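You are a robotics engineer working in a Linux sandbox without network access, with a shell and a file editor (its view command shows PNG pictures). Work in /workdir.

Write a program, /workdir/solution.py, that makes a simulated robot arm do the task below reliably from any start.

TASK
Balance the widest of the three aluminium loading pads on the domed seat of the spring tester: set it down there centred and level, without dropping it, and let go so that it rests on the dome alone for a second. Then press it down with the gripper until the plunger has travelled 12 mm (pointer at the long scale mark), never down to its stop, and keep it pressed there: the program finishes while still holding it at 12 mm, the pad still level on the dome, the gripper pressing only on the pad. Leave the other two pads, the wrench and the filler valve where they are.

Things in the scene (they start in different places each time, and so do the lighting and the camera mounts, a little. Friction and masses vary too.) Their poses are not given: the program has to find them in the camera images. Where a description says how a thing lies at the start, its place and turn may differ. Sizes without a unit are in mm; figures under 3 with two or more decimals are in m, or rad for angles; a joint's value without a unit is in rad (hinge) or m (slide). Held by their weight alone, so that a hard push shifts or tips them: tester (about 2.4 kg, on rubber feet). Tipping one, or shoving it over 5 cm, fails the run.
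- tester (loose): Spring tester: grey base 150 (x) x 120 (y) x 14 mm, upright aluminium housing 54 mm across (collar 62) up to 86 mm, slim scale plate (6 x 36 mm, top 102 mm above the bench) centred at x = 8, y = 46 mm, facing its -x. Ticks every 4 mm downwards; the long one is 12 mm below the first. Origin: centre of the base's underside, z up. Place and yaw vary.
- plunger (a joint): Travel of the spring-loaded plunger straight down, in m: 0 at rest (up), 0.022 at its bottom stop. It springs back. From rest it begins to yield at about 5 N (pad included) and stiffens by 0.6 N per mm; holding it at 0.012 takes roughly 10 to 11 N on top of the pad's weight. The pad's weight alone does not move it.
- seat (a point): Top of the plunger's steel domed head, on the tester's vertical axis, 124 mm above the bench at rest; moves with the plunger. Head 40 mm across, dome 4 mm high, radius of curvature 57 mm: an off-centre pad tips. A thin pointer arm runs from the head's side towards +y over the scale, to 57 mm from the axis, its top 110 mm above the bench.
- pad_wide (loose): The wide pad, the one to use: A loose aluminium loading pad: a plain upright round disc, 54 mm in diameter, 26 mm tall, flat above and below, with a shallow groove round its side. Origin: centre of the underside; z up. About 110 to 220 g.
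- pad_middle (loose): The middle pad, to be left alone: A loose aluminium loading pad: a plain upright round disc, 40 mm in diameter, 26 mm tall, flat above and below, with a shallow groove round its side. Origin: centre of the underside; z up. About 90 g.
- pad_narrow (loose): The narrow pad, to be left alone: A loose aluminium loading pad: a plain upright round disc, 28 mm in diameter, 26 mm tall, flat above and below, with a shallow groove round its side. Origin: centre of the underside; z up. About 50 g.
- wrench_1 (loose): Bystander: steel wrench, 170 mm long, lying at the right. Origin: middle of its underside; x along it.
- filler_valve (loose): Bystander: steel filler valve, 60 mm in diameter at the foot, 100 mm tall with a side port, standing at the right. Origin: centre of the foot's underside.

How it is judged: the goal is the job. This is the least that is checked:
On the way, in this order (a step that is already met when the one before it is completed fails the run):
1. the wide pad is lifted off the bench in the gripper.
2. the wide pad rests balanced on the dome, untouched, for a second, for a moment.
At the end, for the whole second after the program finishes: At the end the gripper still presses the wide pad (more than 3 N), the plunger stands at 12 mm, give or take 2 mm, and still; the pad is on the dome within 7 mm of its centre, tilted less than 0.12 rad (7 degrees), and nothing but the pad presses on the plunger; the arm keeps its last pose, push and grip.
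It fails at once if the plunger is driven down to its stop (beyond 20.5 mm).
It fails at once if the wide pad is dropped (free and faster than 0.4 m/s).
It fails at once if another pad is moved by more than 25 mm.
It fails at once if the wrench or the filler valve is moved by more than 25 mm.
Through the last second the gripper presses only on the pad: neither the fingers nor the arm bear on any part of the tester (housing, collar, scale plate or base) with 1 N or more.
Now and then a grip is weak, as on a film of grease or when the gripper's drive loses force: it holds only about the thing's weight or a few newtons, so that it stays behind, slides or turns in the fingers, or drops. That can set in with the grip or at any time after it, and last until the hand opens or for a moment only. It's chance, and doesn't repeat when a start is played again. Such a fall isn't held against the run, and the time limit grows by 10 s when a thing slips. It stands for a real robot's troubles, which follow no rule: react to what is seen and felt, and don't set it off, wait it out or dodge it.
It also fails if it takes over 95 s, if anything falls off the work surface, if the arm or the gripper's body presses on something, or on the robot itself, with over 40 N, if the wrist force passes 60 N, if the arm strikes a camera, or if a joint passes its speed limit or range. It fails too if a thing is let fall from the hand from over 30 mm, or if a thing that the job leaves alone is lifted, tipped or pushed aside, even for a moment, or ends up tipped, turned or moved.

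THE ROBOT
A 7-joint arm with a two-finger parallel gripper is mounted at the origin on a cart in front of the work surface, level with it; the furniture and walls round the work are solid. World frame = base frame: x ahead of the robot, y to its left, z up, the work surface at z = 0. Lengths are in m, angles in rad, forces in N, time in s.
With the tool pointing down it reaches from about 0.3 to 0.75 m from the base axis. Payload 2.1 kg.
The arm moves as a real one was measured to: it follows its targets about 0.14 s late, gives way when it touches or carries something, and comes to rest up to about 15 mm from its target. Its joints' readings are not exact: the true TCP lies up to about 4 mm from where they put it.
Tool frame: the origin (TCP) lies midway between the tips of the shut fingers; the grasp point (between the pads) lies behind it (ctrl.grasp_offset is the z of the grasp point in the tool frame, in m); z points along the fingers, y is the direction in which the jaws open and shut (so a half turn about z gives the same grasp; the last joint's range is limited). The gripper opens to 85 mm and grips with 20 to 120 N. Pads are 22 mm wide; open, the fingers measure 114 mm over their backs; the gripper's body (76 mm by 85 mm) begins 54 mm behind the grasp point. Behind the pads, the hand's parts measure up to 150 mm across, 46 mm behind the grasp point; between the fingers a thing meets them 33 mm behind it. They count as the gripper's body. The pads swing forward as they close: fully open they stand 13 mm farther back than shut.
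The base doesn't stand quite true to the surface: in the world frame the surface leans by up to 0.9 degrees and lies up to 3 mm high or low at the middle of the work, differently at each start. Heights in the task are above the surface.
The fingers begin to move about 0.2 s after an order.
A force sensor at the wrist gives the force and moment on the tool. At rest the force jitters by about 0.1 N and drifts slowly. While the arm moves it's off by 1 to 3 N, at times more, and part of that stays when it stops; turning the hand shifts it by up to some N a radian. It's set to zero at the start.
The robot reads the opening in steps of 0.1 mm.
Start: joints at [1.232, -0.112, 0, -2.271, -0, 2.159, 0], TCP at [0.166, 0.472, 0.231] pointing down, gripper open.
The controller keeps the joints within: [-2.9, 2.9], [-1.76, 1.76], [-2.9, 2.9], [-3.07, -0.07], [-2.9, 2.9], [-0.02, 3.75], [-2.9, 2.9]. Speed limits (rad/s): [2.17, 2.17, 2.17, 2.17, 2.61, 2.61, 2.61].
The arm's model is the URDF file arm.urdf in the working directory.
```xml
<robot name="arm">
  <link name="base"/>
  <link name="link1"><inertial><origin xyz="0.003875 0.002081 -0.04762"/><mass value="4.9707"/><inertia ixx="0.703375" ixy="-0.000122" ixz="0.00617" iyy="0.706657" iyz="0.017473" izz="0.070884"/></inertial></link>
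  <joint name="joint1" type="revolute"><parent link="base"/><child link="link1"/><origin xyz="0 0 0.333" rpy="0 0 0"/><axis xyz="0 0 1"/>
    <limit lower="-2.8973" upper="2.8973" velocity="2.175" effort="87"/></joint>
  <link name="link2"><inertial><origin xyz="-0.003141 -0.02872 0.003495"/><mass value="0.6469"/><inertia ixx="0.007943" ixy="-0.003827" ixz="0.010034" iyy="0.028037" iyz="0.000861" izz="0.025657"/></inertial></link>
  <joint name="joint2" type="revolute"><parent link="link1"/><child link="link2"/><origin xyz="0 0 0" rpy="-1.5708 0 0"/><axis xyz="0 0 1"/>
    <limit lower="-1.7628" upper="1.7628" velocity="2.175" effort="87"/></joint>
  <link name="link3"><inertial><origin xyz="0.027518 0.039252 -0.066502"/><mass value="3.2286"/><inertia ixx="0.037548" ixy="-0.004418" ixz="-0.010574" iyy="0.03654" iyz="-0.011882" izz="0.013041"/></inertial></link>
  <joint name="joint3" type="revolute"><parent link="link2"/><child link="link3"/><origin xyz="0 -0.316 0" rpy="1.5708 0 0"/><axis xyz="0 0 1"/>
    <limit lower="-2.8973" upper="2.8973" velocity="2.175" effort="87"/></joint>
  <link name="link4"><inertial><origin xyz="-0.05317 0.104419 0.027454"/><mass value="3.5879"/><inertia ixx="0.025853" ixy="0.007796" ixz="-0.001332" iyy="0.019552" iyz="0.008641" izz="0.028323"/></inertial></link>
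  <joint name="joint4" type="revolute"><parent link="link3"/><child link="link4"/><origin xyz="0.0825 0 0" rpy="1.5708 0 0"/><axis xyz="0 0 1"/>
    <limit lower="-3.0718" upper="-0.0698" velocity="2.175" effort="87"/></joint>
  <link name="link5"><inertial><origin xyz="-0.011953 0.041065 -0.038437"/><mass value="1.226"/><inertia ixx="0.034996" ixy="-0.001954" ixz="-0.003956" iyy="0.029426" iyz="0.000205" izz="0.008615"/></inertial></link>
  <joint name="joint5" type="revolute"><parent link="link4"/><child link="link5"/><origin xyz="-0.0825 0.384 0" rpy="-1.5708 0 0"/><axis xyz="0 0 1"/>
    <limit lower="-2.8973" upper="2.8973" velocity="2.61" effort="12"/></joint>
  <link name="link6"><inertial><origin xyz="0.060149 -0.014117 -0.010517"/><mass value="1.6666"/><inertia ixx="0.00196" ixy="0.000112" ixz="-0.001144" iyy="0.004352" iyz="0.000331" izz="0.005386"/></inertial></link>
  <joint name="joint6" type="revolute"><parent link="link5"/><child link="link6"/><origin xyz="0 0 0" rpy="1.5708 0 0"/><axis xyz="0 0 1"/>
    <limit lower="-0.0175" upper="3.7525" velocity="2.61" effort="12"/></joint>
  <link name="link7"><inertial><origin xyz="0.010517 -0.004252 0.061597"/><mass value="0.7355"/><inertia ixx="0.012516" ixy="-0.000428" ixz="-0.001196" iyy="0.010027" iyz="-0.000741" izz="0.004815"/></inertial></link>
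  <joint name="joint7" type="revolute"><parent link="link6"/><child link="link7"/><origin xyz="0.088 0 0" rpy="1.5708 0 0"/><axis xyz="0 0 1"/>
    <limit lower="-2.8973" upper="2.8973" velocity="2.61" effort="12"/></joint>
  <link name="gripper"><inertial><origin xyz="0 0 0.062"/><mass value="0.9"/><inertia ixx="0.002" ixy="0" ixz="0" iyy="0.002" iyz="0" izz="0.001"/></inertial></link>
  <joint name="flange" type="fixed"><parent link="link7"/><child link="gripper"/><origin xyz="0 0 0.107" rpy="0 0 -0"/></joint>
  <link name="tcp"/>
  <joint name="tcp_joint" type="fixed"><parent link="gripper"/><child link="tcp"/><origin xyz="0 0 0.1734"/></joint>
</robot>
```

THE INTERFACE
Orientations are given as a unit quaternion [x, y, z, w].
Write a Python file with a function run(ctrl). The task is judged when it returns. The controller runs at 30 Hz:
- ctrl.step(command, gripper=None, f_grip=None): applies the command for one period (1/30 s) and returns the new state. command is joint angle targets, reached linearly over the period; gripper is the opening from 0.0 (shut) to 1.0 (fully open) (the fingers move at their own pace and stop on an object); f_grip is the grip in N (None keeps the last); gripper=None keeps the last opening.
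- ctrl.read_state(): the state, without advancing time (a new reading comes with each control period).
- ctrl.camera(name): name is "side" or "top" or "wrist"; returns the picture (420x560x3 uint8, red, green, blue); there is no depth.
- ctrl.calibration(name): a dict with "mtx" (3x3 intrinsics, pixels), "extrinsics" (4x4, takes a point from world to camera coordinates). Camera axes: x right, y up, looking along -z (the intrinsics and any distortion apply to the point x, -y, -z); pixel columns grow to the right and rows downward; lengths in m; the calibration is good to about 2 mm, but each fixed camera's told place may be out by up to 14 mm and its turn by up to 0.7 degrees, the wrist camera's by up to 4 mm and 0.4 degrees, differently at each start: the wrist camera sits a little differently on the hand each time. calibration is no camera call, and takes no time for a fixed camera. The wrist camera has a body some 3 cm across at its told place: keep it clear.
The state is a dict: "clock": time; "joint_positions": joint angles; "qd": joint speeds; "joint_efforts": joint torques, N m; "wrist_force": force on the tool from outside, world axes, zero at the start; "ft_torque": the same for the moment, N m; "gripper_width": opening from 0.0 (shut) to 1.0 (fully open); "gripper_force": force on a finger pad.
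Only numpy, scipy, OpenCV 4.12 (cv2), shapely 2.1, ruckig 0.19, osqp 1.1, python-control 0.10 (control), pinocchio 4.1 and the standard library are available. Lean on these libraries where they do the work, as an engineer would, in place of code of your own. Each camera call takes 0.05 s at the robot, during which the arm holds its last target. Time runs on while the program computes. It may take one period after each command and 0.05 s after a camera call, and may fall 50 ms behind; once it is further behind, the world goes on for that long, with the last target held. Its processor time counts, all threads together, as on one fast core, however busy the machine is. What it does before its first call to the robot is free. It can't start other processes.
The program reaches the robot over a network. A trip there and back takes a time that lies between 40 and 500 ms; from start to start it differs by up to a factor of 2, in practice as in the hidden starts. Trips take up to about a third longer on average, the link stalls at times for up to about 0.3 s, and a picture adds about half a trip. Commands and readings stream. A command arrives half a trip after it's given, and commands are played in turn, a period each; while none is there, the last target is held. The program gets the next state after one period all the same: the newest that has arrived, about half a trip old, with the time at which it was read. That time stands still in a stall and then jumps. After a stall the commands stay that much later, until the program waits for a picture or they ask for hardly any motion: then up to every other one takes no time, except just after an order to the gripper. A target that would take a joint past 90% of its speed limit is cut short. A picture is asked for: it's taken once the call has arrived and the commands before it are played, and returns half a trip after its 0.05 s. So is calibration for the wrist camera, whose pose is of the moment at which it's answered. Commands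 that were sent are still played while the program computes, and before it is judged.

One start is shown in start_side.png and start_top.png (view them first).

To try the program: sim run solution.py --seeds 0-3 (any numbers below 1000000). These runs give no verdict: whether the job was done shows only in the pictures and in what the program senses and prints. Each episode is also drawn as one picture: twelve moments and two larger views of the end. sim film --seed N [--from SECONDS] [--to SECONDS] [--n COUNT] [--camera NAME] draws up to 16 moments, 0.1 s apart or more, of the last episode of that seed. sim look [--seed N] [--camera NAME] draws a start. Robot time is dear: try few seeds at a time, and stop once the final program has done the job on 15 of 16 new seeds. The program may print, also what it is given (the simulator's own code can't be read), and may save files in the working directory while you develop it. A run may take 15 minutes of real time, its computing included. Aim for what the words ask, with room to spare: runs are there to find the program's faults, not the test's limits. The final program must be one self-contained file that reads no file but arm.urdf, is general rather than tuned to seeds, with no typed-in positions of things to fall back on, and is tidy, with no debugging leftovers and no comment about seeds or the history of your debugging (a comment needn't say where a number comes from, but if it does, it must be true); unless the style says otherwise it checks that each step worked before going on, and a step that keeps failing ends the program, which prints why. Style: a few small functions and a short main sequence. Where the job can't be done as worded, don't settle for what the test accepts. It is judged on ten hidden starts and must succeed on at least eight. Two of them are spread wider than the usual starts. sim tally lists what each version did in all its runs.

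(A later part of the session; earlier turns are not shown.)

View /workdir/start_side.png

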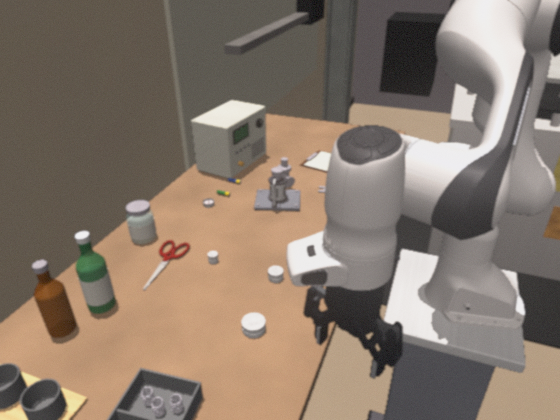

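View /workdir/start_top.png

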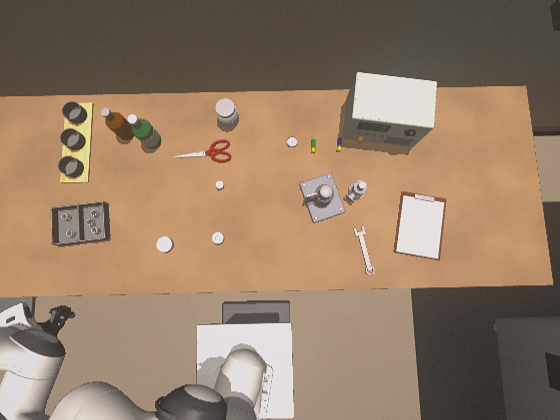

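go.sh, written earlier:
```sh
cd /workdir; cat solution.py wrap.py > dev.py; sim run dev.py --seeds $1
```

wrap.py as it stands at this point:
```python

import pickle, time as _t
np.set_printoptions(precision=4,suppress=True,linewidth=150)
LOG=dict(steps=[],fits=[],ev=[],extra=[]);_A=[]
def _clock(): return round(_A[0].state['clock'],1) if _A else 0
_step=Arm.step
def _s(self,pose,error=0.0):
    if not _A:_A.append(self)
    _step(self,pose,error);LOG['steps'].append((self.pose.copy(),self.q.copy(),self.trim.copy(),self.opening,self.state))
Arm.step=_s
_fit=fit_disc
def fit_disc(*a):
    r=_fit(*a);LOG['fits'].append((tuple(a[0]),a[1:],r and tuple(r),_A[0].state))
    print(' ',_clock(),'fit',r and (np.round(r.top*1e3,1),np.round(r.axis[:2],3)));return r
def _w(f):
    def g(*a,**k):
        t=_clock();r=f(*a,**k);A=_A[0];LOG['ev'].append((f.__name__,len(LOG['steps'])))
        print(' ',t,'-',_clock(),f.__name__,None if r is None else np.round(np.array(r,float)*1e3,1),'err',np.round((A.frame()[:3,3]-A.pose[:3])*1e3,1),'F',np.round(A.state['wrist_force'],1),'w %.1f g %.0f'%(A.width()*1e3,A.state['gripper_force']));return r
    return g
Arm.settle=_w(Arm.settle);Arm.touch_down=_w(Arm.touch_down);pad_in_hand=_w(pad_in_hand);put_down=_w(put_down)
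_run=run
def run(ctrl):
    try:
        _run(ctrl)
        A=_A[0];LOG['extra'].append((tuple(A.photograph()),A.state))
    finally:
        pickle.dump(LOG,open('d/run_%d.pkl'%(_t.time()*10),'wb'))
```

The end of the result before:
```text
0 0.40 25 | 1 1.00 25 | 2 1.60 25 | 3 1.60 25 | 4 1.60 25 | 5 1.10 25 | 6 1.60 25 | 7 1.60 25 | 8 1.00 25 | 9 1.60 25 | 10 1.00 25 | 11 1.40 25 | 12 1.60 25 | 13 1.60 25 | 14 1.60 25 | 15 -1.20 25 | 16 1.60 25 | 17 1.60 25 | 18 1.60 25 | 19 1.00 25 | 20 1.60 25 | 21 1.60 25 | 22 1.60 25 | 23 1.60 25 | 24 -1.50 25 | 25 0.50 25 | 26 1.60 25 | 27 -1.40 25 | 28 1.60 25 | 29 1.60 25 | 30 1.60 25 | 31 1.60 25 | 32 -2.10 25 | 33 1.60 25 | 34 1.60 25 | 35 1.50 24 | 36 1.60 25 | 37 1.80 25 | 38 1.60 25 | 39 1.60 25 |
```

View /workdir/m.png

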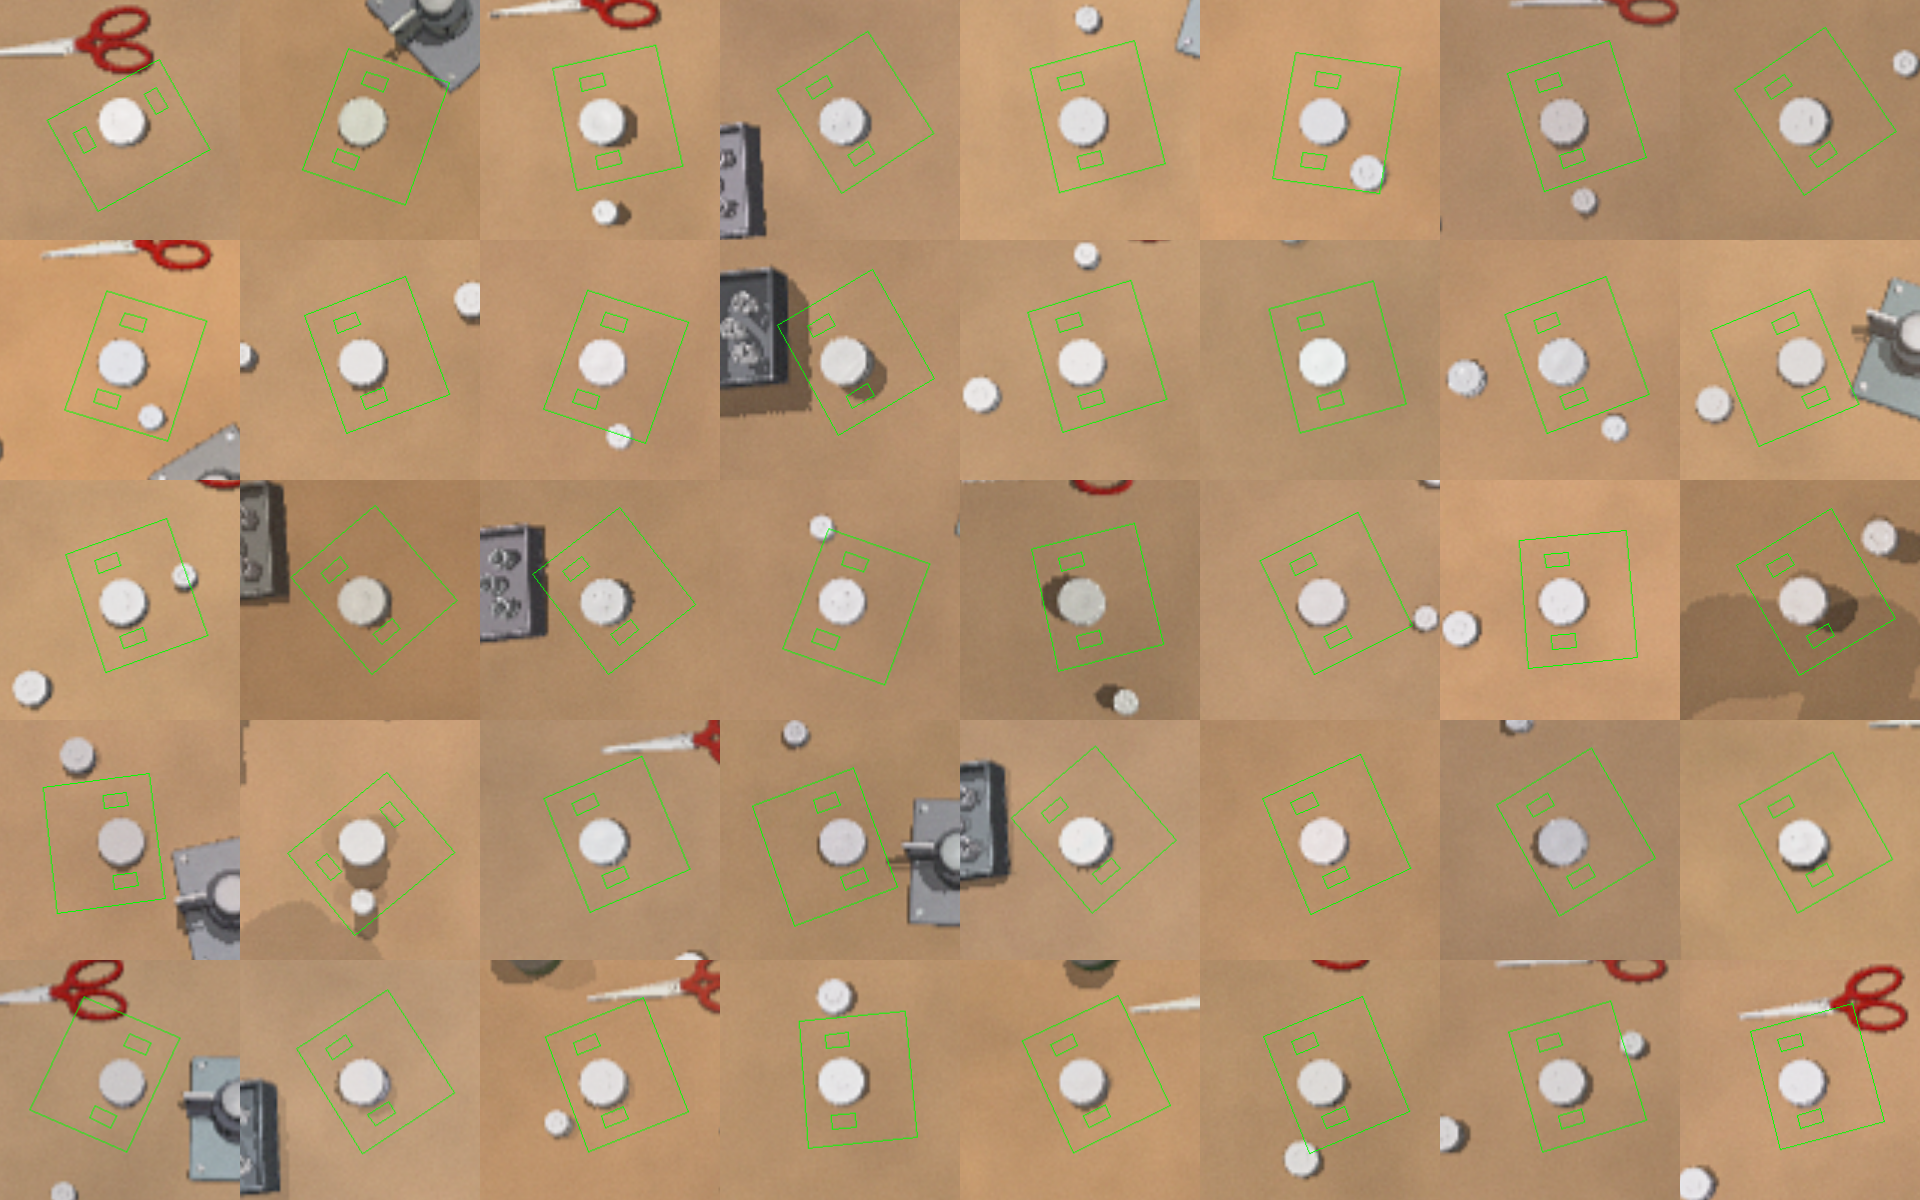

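```bash
cd /workdir; for s in 11 15 39; do sh go.sh $s; done; python3 chk.py -3 -2 -1
```

```text
seed 11: stopped at 18.38 s: the program stopped with an error, or used up its computing time (18.38 s, 0.33 s of it while the program computed)
  peaks (forces smoothed over 0.04 s; joint_speed as a share of its limit): {'wrist_N': 3.86, 'joint_speed': 0.47}
  printed:
    Traceback (most recent call last):
      File "/workdir/dev.py", line 490, in run
        _run(ctrl)
        ~~~~^^^^^^
      File "/workdir/dev.py", line 463, in run
        balance_pad(arm, bench, seat)
        ~~~~~~~~~~~^^^^^^^^^^^^^^^^^^
      File "/workdir/dev.py", line 418, in balance_pad
        elif not pick_up(arm, pad):
                 ~~~~~~~^^^^^^^^^^
      File "/workdir/dev.py", line 359, in pick_up
        underside = pad_in_hand(arm)
      File "/workdir/dev.py", line 483, in g
        t=_clock();r=f(*a,**k);A=_A[0];LOG['ev'].append((f.__name__,len(LOG['steps'])))
                     ~^^^^^^^^
      File "/workdir/dev.py", line 343, in pad_in_hand
        disc = fit_disc(picture, PAD_RIM, PAD_HEIGHT, tcp + GRASP_DEPTH * UP, (0.012, 0.015), may_lean=True)
    TypeError: fit_disc() got an unexpected keyword argument 'may_lean'
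      5.1 fit (array([ 400.8, -223.8,  115.5]), array([-0., -0.]))
      9.2 fit (array([460.4, 395.8,  21.7]), array([-0.,  0.]))
      12.1 fit (array([461.6, 395.9,  20. ]), array([ 0., -0.]))
      14.1 - 14.6 settle 1000.0 err [0.4 0.9 0.6] F [0.3 0.  0.4] w 80.0 g 0
seed 11 drawn, picture: /workdir/pics/film_11_11.png
1 run
seed 15: stopped at 18.74 s: the program stopped with an error, or used up its computing time (18.74 s, 0.24 s of it while the program computed)
  peaks (forces smoothed over 0.04 s; joint_speed as a share of its limit): {'wrist_N': 4.39, 'joint_speed': 0.52}
  printed:
    Traceback (most recent call last):
      File "/workdir/dev.py", line 490, in run
        _run(ctrl)
        ~~~~^^^^^^
      File "/workdir/dev.py", line 463, in run
        balance_pad(arm, bench, seat)
        ~~~~~~~~~~~^^^^^^^^^^^^^^^^^^
      File "/workdir/dev.py", line 418, in balance_pad
        elif not pick_up(arm, pad):
                 ~~~~~~~^^^^^^^^^^
      File "/workdir/dev.py", line 359, in pick_up
        underside = pad_in_hand(arm)
      File "/workdir/dev.py", line 483, in g
        t=_clock();r=f(*a,**k);A=_A[0];LOG['ev'].append((f.__name__,len(LOG['steps'])))
                     ~^^^^^^^^
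      File "/workdir/dev.py", line 343, in pad_in_hand
        disc = fit_disc(picture, PAD_RIM, PAD_HEIGHT, tcp + GRASP_DEPTH * UP, (0.012, 0.015), may_lean=True)
    TypeError: fit_disc() got an unexpected keyword argument 'may_lean'
      5.0 fit (array([ 570.1, -127.6,  119.6]), array([ 0., -0.]))
      9.7 fit (array([551. ,   9. ,  28.4]), array([-0., -0.]))
      12.5 fit (array([551.3,   9.4,  27.9]), array([-0., -0.]))
      14.4 - 15.0 settle 1000.0 err [ 0.8 -0.   0.9] F [-0.  -0.6  0.6] w 80.0 g 0
seed 15 drawn, picture: /workdir/pics/film_12_15.png
1 run
seed 39: stopped at 18.24 s: the program stopped with an error, or used up its computing time (18.24 s, 0.33 s of it while the program computed)
  peaks (forces smoothed over 0.04 s; joint_speed as a share of its limit): {'wrist_N': 3.59, 'joint_speed': 0.37}
  printed:
    Traceback (most recent call last):
      File "/workdir/dev.py", line 490, in run
        _run(ctrl)
        ~~~~^^^^^^
      File "/workdir/dev.py", line 463, in run
        balance_pad(arm, bench, seat)
        ~~~~~~~~~~~^^^^^^^^^^^^^^^^^^
      File "/workdir/dev.py", line 418, in balance_pad
        elif not pick_up(arm, pad):
                 ~~~~~~~^^^^^^^^^^
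      File "/workdir/dev.py", line 359, in pick_up
        underside = pad_in_hand(arm)
      File "/workdir/dev.py", line 483, in g
        t=_clock();r=f(*a,**k);A=_A[0];LOG['ev'].append((f.__name__,len(LOG['steps'])))
                     ~^^^^^^^^
      File "/workdir/dev.py", line 343, in pad_in_hand
        disc = fit_disc(picture, PAD_RIM, PAD_HEIGHT, tcp + GRASP_DEPTH * UP, (0.012, 0.015), may_lean=True)
    TypeError: fit_disc() got an unexpected keyword argument 'may_lean'
      5.6 fit (array([ 647.6, -113. ,  122.7]), array([-0., -0.]))
      8.6 fit (array([643.4, 166.7,  34.1]), array([-0., -0.]))
      11.5 fit (array([643.7, 166.2,  32.7]), array([ 0., -0.]))
      13.4 - 14.1 settle 1000.0 err [0.4 0.9 0.3] F [-0.2  0.  -0.2] w 80.0 g 0
seed 39 drawn, picture: /workdir/pics/film_13_39.png
1 run
run -3 seat [ 400.8 -223.8  119.5] seat-base [  0.2  -0.4 114.8] [30 25 30 30]
run -2 seat [ 570.1 -127.6  123.6] seat-base [ -0.5  -2.3 115.3] [17 26 30 30]
run -1 seat [ 647.6 -113.   126.7] seat-base [ -1.1  -2.  115.2] [30 26 30 30]
```

```bash
cd /workdir; sed -i 's/^def fit_disc(\*a):/def fit_disc(*a,**k):/; s/r=_fit(\*a);/r=_fit(*a,**k);/' wrap.py
sh go.sh 11
cat > inj1.py <<'E'
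_c=carry_to_dome;_n=[0]
def carry_to_dome(arm,seat):
    _n[0]+=1
    return _c(arm,seat+(np.array([.003,.002,0]) if _n[0]==1 else 0))
E
cat > inj2.py <<'E'
_r=Arm.rise;_n=[0]
def _rise(self,*a):
    _n[0]+=1
    if _n[0]==1: self.opening=.056;self.wait(.5);_r(self,*a);self.opening=0.
    else: _r(self,*a)
Arm.rise=_rise
E
cat solution.py wrap.py inj1.py > dev.py; sim run dev.py --seeds 15; cat solution.py wrap.py inj2.py > dev.py; sim run dev.py --seeds 39; python3 chk.py -3 -2 -1
```

```text
seed 11: ran (47.48 s, 0.38 s of it while the program computed)
  peaks (forces smoothed over 0.04 s; joint_speed as a share of its limit): {'wrist_N': 10.24, 'joint_speed': 0.47}
  printed:
      5.1 fit (array([ 400.8, -223.8,  115.6]), array([-0., -0.]))
      9.3 fit (array([460.4, 395.8,  21.8]), array([-0.,  0.]))
      12.2 fit (array([461.6, 395.9,  19.9]), array([ 0., -0.]))
      14.1 - 14.7 settle 1000.0 err [0.4 0.9 0.7] F [0.1 0.2 0.5] w 80.0 g 0
      18.3 fit (array([461.5, 395.6,  36.8]), array([0.006, 0.003]))
      17.2 - 18.3 pad_in_hand [-1.3 -1.7 -8.1] err [1.1 1.3 1. ] F [ 0.5 -0.2 -1.7] w 51.7 g 63
      26.2 fit (array([ 398.5, -223.6,  153.1]), array([0.013, 0.002]))
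      25.1 - 26.2 pad_in_hand [-2.2  0.3 -8.1] err [-0.3 -0.1  1.6] F [ 0.1 -0.5 -1.7] w 51.7 g 63
      26.9 - 27.6 settle 1000.0 err [-0.8  0.1  1.8] F [ 0.  -0.2 -1.7] w 51.7 g 63
      27.6 - 29.6 touch_down 127.5 err [0.4 0.  4.2] F [-0.2 -0.1 -0.1] w 51.7 g 63
      27.6 - 32.1 put_down None err [  0.8  -0.3 -25.2] F [0.2 0.4 1.5] w 80.0 g 0
      34.1 fit (array([ 400.4, -221.5,  146.2]), array([ 0., -0.]))
      36.6 - 38.1 settle 1000.0 err [ 0.1 -0.1  0.8] F [-0.2 -0.3  0.1] w 14.0 g 0
      38.1 - 40.7 touch_down 147.3 err [ 0.9 -0.7  6.6] F [-0.6  0.   2. ] w 14.0 g 1
      43.7 - 43.7 settle 1000.0 err [ 0.4 -0.7  0.2] F [ 0.  -1.3 10.4] w 14.0 g 5
    holding 11.8 mm of travel with 10.1 N
seed 11 drawn, picture: /workdir/pics/film_14_11.png
1 run
seed 15: ran (69.27 s, 0.42 s of it while the program computed)
  peaks (forces smoothed over 0.04 s; joint_speed as a share of its limit): {'wrist_N': 10.66, 'joint_speed': 0.52}
  printed:
      5.0 fit (array([ 570.1, -127.5,  119.7]), array([ 0., -0.]))
      9.8 fit (array([551. ,   9. ,  28.2]), array([-0.,  0.]))
      12.6 fit (array([551.3,   9.4,  27.8]), array([-0., -0.]))
      14.5 - 15.1 settle 1000.0 err [ 0.8 -0.   0.9] F [ 0.1 -0.6  0.6] w 80.0 g 0
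      18.6 fit (array([550.1,   8.8,  45. ]), array([0.003, 0.   ]))
      17.6 - 18.6 pad_in_hand [-3.  -0.6 -8.6] err [1.8 0.  1.7] F [-0.1 -0.6 -0.9] w 51.3 g 63
      27.1 fit (array([ 576.4, -126.4,  156.5]), array([-0.005,  0.001]))
      26.0 - 27.1 pad_in_hand [ 2.7 -1.3 -8. ] err [0.7 0.4 0.8] F [-0.2  0.1 -1. ] w 52.7 g 21
      27.8 - 29.4 settle 1000.0 err [0.5 0.5 0.4] F [-0.2 -0.2 -1.3] w 52.7 g 21
      29.4 - 31.3 touch_down 132.0 err [-0.3  0.1  3.8] F [-0.2  0.1  0.3] w 52.7 g 21
      29.4 - 33.8 put_down None err [  0.4  -0.1 -25.2] F [-0.6  0.3 -0.5] w 80.0 g 0
      35.8 fit (array([ 574.2, -122.8,  148.8]), array([0., 0.]))
    the pad is off centre
      37.8 fit (array([ 574.6, -121.9,  146.9]), array([0., 0.]))
      39.7 - 40.3 settle 1000.0 err [-0.4 -1.  -0.2] F [-0.1 -0.2  0.3] w 80.0 g 0
      43.8 fit (array([ 577.7, -123.5,  168.1]), array([0.071, 0.04 ]))
      42.7 - 43.8 pad_in_hand [ 1.3 -1.9 -3.9] err [ 0.  -0.8  1.2] F [ 0.  -0.1 -1.1] w 51.8 g 62
      48.2 fit (array([ 573. , -129. ,  159.5]), array([0.067, 0.035]))
      47.1 - 48.2 pad_in_hand [ 1.4 -1.6 -4.3] err [-0.3 -0.8  0.2] F [-0.1 -0.  -1. ] w 51.8 g 62
      49.0 - 50.1 settle 1000.0 err [-0.2 -0.7  0.7] F [ 0.2 -0.  -1. ] w 51.8 g 62
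      50.1 - 52.0 touch_down 128.1 err [ 0.1 -0.1  3.5] F [ 0.1 -0.  -0.5] w 51.8 g 62
      50.1 - 54.5 put_down None err [  0.5  -0.2 -26.4] F [-0.4  0.  -0.8] w 80.0 g 0
      56.5 fit (array([ 569.5, -125.6,  149.4]), array([ 0., -0.]))
      58.9 - 59.4 settle 1000.0 err [-0.4 -0.9 -0.6] F [ 0.1 -0.1  0.1] w 14.0 g 0
      59.4 - 62.5 touch_down 148.0 err [ 0.5 -1.   5.5] F [-0.3 -0.2  2.3] w 14.0 g 1
      65.5 - 65.5 settle 1000.0 err [ 0.2 -1.1 -0.2] F [ 0.1 -0.8 11.1] w 14.0 g 5
    holding 12.2 mm of travel with 10.9 N
seed 15 drawn, picture: /workdir/pics/film_15_15.png
1 run
seed 39: ran (68.08 s, 0.4 s of it while the program computed)
  peaks (forces smoothed over 0.04 s; joint_speed as a share of its limit): {'wrist_N': 10.92, 'joint_speed': 0.37}
  printed:
      5.6 fit (array([ 647.6, -113. ,  122.7]), array([-0., -0.]))
      8.6 fit (array([643.4, 166.7,  34.1]), array([-0., -0.]))
      11.5 fit (array([643.7, 166.2,  32.7]), array([ 0., -0.]))
      13.4 - 14.1 settle 1000.0 err [0.4 0.8 0.3] F [-0.2  0.1 -0.2] w 80.0 g 0
      17.2 - 18.5 pad_in_hand None err [2.3 1.3 3.6] F [-0.1  0.4 -0.1] w 0.0 g 0
    the grip did not hold
      18.5 - 22.0 put_down None err [  1.1   0.7 -30.1] F [-0.4  0.7  0.2] w 80.0 g 0
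      24.0 fit (array([644.9, 167.2,  33.9]), array([-0., -0.]))
      27.1 fit (array([645.3, 166.7,  32.7]), array([ 0., -0.]))
      29.0 - 29.7 settle 1000.0 err [0.4 0.8 0.3] F [ 0.3 -0.3 -0.2] w 80.0 g 0
      33.7 fit (array([644.3, 165.9,  49.3]), array([-0.008, -0.022]))
      32.4 - 33.7 pad_in_hand [-2.  -1.2 -8.1] err [1.3 1.  0.8] F [-0.2  0.2 -1.4] w 51.6 g 63
      40.5 fit (array([ 645.4, -114.6,  158.6]), array([-0.009, -0.013]))
      39.2 - 40.5 pad_in_hand [-2.4 -0.3 -8.1] err [ 0.5 -0.9  0. ] F [-0.1  0.  -1.1] w 51.6 g 63
      41.2 - 44.2 settle 1000.0 err [ 0.3  0.7 -0.3] F [ 0.2  0.1 -1.6] w 51.6 g 63
      44.2 - 46.3 touch_down 134.9 err [ 0.4 -0.4  4.4] F [-0.2  0.2 -0.6] w 51.6 g 63
      44.2 - 48.8 put_down None err [  0.3  -0.4 -35.2] F [-0.1  0.1 -0.5] w 80.0 g 0
      51.0 fit (array([ 648.7, -112.3,  152.8]), array([-0.,  0.]))
      53.3 - 54.7 settle 1000.0 err [-0.2 -1.1 -1. ] F [-0.2  0.5  0. ] w 14.0 g 0
      54.7 - 57.1 touch_down 153.3 err [-0.4 -0.4  4.6] F [-0.8  0.2  2. ] w 14.0 g 1
      60.1 - 64.0 settle 1000.0 err [-0.  -0.2 -0.4] F [-0.5 -0.3 10.8] w 14.0 g 5
    holding 12.3 mm of travel with 10.6 N
seed 39 drawn, picture: /workdir/pics/film_16_39.png
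1 run
run -3 seat [ 400.8 -223.8  119.6] seat-base [  0.2  -0.4 114.9] [30 25 30 30]
    hand base shift [ 0.3 -0.5  0.5] pad-seat [-2.2  0.2 33.5] corrected [-2.5  0.6 33. ] [30  1 30 30]
    dome base shift [-0.3 -0.  -0.1] pad-seat [-0.3  2.2 26.7] corrected [-0.   2.2 26.8] [20 26 30 30]
    end  base shift [-0.1 -0.3  0.3] [30  7 30 30] (array([ 0.1,  1.5, 14.1]), array([0.1, 0.1])) finger force 5.101636868203059
run -2 seat [ 570.1 -127.5  123.7] seat-base [ -0.5  -2.3 115.5] [17 26 30 30]
    hand base shift [ 0.1 -0.4  1. ] pad-seat [ 6.3  1.1 32.8] corrected [ 6.1  1.5 31.7] [30  0 29 30]
    dome base shift [ 0.  -0.   0.2] pad-seat [ 4.   4.7 25.1] corrected [ 4.   4.7 24.9] [25 26 30 30]
    hand base shift [0.2 0.2 0.9] pad-seat [ 4.4  5.7 23.2] corrected [ 4.2  5.5 22.2] [30  9 30 30]
    hand base shift [ 0.1 -0.3  0.9] pad-seat [ 7.5  4.1 44.4] corrected [ 7.4  4.3 43.5] [30  3 30 30]
    hand base shift [ 0.2 -0.5  0.9] pad-seat [ 2.9 -1.5 35.8] corrected [ 2.7 -1.  34.8] [30  0 28 30]
    dome base shift [-0.   0.   0.1] pad-seat [-0.6  1.9 25.6] corrected [-0.6  1.9 25.5] [19 26 30 30]
    end  base shift [-0.3 -0.4  0.6] [30  7 30 30] None finger force 5.31252842610229
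run -1 seat [ 647.6 -113.   126.7] seat-base [ -1.2  -2.  115.1] [30 26 30 30]
    hand base shift [ 0.2 -0.7  0.7] pad-seat [-2.1 -1.6 31.9] corrected [-2.3 -0.9 31.2] [30  0 30 27]
    dome base shift [-0.  -0.3  0.3] pad-seat [ 1.1  0.7 26.1] corrected [ 1.2  1.  25.8] [17 25 29 30]
    end  base shift [-0.2 -0.3  0.5] [30  7 30 30] (array([ 1.7,  0.2, 14.1]), array([-0. , -0.1])) finger force 5.2928031014198496
```

```bash
cd /workdir; cat > a8.py <<'E'
import pickle,glob,numpy as np
for f in sorted(glob.glob('d/run_*')):
    G=pickle.load(open(f,'rb'));ev=G['ev']
    for (n0,i0),(n,i) in zip(ev,ev[1:]):
        if n=='touch_down':
            F=np.array([s[4]['wrist_force'][2] for s in G['steps'][i0-6:i]]);d=np.convolve(F[6:]-F[:6].mean(),[.5,.5],'valid')
            print('%.2f'%d[:-24].max(),end=' ')
E
python3 a8.py; echo
cat > inj3.py <<'E'
_p=pad_in_hand;_n=[0]
def pad_in_hand(arm):
    _n[0]+=1
    r=_p(arm)
    return None if _n[0]==2 else r
E
cat > inj4.py <<'E'
_s2=Arm.step;_n=[0]
def _s3(self,pose,error=0.):
    if self.load<0 and pose[2]>.06 and _n[0]<100:
        _n[0]+=1
        self.opening=.06 if 15<_n[0]<30 else 0.
    _s2(self,pose,error)
Arm.step=_s3
E
cat solution.py wrap.py inj3.py > dev.py; sim run dev.py --seeds 8; cat solution.py wrap.py inj4.py > dev.py; sim run dev.py --seeds 23
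```

```text
0.55 0.24 0.37 0.18 0.34 0.23 0.36 0.35 0.36 0.42 0.47 0.25 0.42 0.27 0.50 
seed 8: ran (96.31 s, 0.54 s of it while the program computed)
  peaks (forces smoothed over 0.04 s; joint_speed as a share of its limit): {'wrist_N': 10.45, 'joint_speed': 0.44}
  printed:
      4.4 fit (array([426.9,  31.3, 120.4]), array([0., 0.]))
      7.1 fit (array([594.9, 150.6,  28. ]), array([-0., -0.]))
      10.0 fit (array([595.6, 149.8,  26.9]), array([ 0., -0.]))
      11.9 - 12.5 settle 1000.0 err [ 0.9 -0.2  0.6] F [ 0.2  0.1 -0.1] w 80.0 g 0
      16.1 fit (array([597.7, 149.3,  43.7]), array([ 0.009, -0.009]))
      15.0 - 16.1 pad_in_hand [ 0.2 -0.3 -8.1] err [ 1.6 -0.   0.9] F [ 0.2  0.2 -1.8] w 51.6 g 63
      22.5 fit (array([428. ,  29.9, 157.9]), array([ 0.012, -0.003]))
      21.4 - 22.5 pad_in_hand [ 0.4 -0.1 -8. ] err [ 0.4 -1.2  1.6] F [ 0.4 -0.2 -1.7] w 51.6 g 63
    the pad turned in the fingers
      28.2 - 31.5 touch_down 8.2 err [0.2 0.1 5.1] F [ 0.2  0.  -1.1] w 51.6 g 63
      28.2 - 35.0 put_down None err [  0.2   0.  -17.3] F [ 0.5  0.1 -0.2] w 80.0 g 0
      36.8 fit (array([597.7, 151.7,  28. ]), array([-0., -0.]))
      39.7 fit (array([598.4, 151. ,  26.9]), array([ 0., -0.]))
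      41.7 - 42.3 settle 1000.0 err [0.  0.1 1.6] F [-0.1 -0.2 -0.1] w 80.0 g 0
      45.9 fit (array([599.6, 150.7,  43.7]), array([ 0.011, -0.009]))
      44.8 - 45.9 pad_in_hand [ 0.2 -0.3 -9.1] err [0.7 0.3 1.9] F [-0.1 -0.  -1.8] w 51.4 g 63
      52.2 fit (array([427.1,  30.3, 157.8]), array([ 0.01 , -0.004]))
      51.1 - 52.2 pad_in_hand [ 0.3 -0.1 -9.1] err [-0.4 -0.8  2.6] F [ 0.1 -0.2 -1.5] w 51.4 g 63
      52.9 - 53.3 settle 1000.0 err [ 0.1 -0.8  1.8] F [ 0.5 -0.  -1.8] w 51.4 g 63
      53.3 - 55.5 touch_down 133.6 err [-1.   0.   5.1] F [0.2 0.2 0.2] w 51.4 g 63
      53.3 - 58.0 put_down None err [ -1.1  -0.1 -26.4] F [ 0.8 -1.3 -0.7] w 80.0 g 0
      60.0 fit (array([422.6,  31.5, 149.9]), array([-0.,  0.]))
    the pad is off centre
      62.1 fit (array([422.7,  31.9, 149.1]), array([-0.,  0.]))
      64.0 - 64.6 settle 1000.0 err [-1.6 -0.1  1. ] F [ 0.4 -0.1  0.2] w 80.0 g 0
      68.2 fit (array([422. ,  31.4, 164.7]), array([-0.002,  0.019]))
      67.1 - 68.2 pad_in_hand [ 0.6 -0.9 -9.7] err [-1.3 -0.1  1.3] F [ 0.5  0.  -1.9] w 51.3 g 65
      72.7 fit (array([425.7,  31.5, 155.4]), array([0.003, 0.017]))
      71.6 - 72.7 pad_in_hand [ 0.5 -0.8 -9.9] err [-1.8  0.5  0.9] F [ 0.8 -0.  -1.6] w 51.3 g 65
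      73.4 - 76.2 settle 1000.0 err [-0.8  0.1  0.7] F [ 0.3 -0.  -1.2] w 51.3 g 65
      76.2 - 78.4 touch_down 134.3 err [0.5 0.1 4.9] F [ 0.1 -0.4 -0.1] w 51.3 g 65
      76.2 - 80.8 put_down None err [  0.6   0.1 -27.2] F [ 1.   0.9 -0.6] w 80.0 g 0
      82.9 fit (array([425.2,  32.5, 150.4]), array([0., 0.]))
      85.2 - 86.8 settle 1000.0 err [-0.1 -0.1 -0.3] F [ 0.5  0.  -0.4] w 14.0 g 0
      86.8 - 89.5 touch_down 150.1 err [ 1.2 -0.2  5.1] F [ 0.4 -0.4  1.7] w 14.0 g 1
      92.5 - 92.5 settle 1000.0 err [ 0.7 -0.7 -0.1] F [ 1.1 -0.9 10.4] w 14.0 g 5
    holding 12.1 mm of travel with 10.6 N
seed 8 drawn, picture: /workdir/pics/film_17_8.png
1 run
seed 23: ran (78.1 s, 0.58 s of it while the program computed)
  peaks (forces smoothed over 0.04 s; joint_speed as a share of its limit): {'wrist_N': 10.45, 'joint_speed': 0.46}
  printed:
      5.3 fit (array([ 632.8, -142.9,  127.4]), array([-0.,  0.]))
      8.8 fit (array([416.4, 228.2,  30.9]), array([-0., -0.]))
      11.6 fit (array([417.3, 227.4,  29.5]), array([-0.,  0.]))
      13.5 - 14.1 settle 1000.0 err [0.9 1.1 1.5] F [-0.5  0.4 -0. ] w 80.0 g 0
      17.7 fit (array([418.1, 227.3,  45.8]), array([0.008, 0.003]))
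      16.6 - 17.7 pad_in_hand [-0.8 -1.4 -9. ] err [1.4 1.2 1.4] F [-0.5  0.5 -2.1] w 51.2 g 63
      23.8 - 24.9 pad_in_hand None err [ 1.3 -0.9  3.2] F [ 0.   0.3 -0.2] w 0.0 g 0
      24.9 - 27.4 put_down None err [  0.7  -0.8 -23.2] F [-0.2  0.3 -0.4] w 80.0 g 0
      29.4 fit None
    the pad is not on the dome
      37.2 fit (array([422.9, 221.2,  31.1]), array([-0., -0.]))
      40.0 fit (array([423.7, 220.5,  29.6]), array([-0.,  0.]))
      41.9 - 42.5 settle 1000.0 err [ 1.6 -0.1  1.5] F [-0.4  0.6  0.3] w 80.0 g 0
      46.1 fit (array([424.5, 220.6,  45.8]), array([0.007, 0.004]))
      45.0 - 46.1 pad_in_hand [-1.4 -0.1 -9.2] err [2.  0.  1.4] F [-0.3  0.3 -2.1] w 51.2 g 63
      53.2 fit (array([ 632.1, -142.8,  161.6]), array([ 0.008, -0.001]))
      52.2 - 53.2 pad_in_hand [-1.2  0.8 -9.1] err [ 0.3 -0.6 -0.7] F [-0.1 -0.1 -1.7] w 51.2 g 63
      54.0 - 54.1 settle 1000.0 err [-0.8  0.1 -1.7] F [-0.   0.1 -1.8] w 51.2 g 63
      54.1 - 56.1 touch_down 140.5 err [ 0.6 -0.1  4.1] F [-0.2  0.4 -0.6] w 51.2 g 63
      54.1 - 58.5 put_down None err [  0.6  -0.1 -24.7] F [-1.2  0.1  0. ] w 80.0 g 0
      60.5 fit (array([ 632.8, -140.8,  157.3]), array([0., 0.]))
      62.7 - 64.2 settle 1000.0 err [ 0.2 -0.2 -0.4] F [-0.2 -0.2 -0.1] w 14.0 g 0
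      64.2 - 67.5 touch_down 154.7 err [ 0.5 -0.2  5.8] F [-0.7 -0.3  2.2] w 14.0 g 1
      70.5 - 74.3 settle 1000.0 err [ 0.2 -0.7 -0.4] F [-0.2 -1.4  9.9] w 14.0 g 5
    holding 12.3 mm of travel with 9.9 N
seed 23 drawn, picture: /workdir/pics/film_18_23.png
1 run
```

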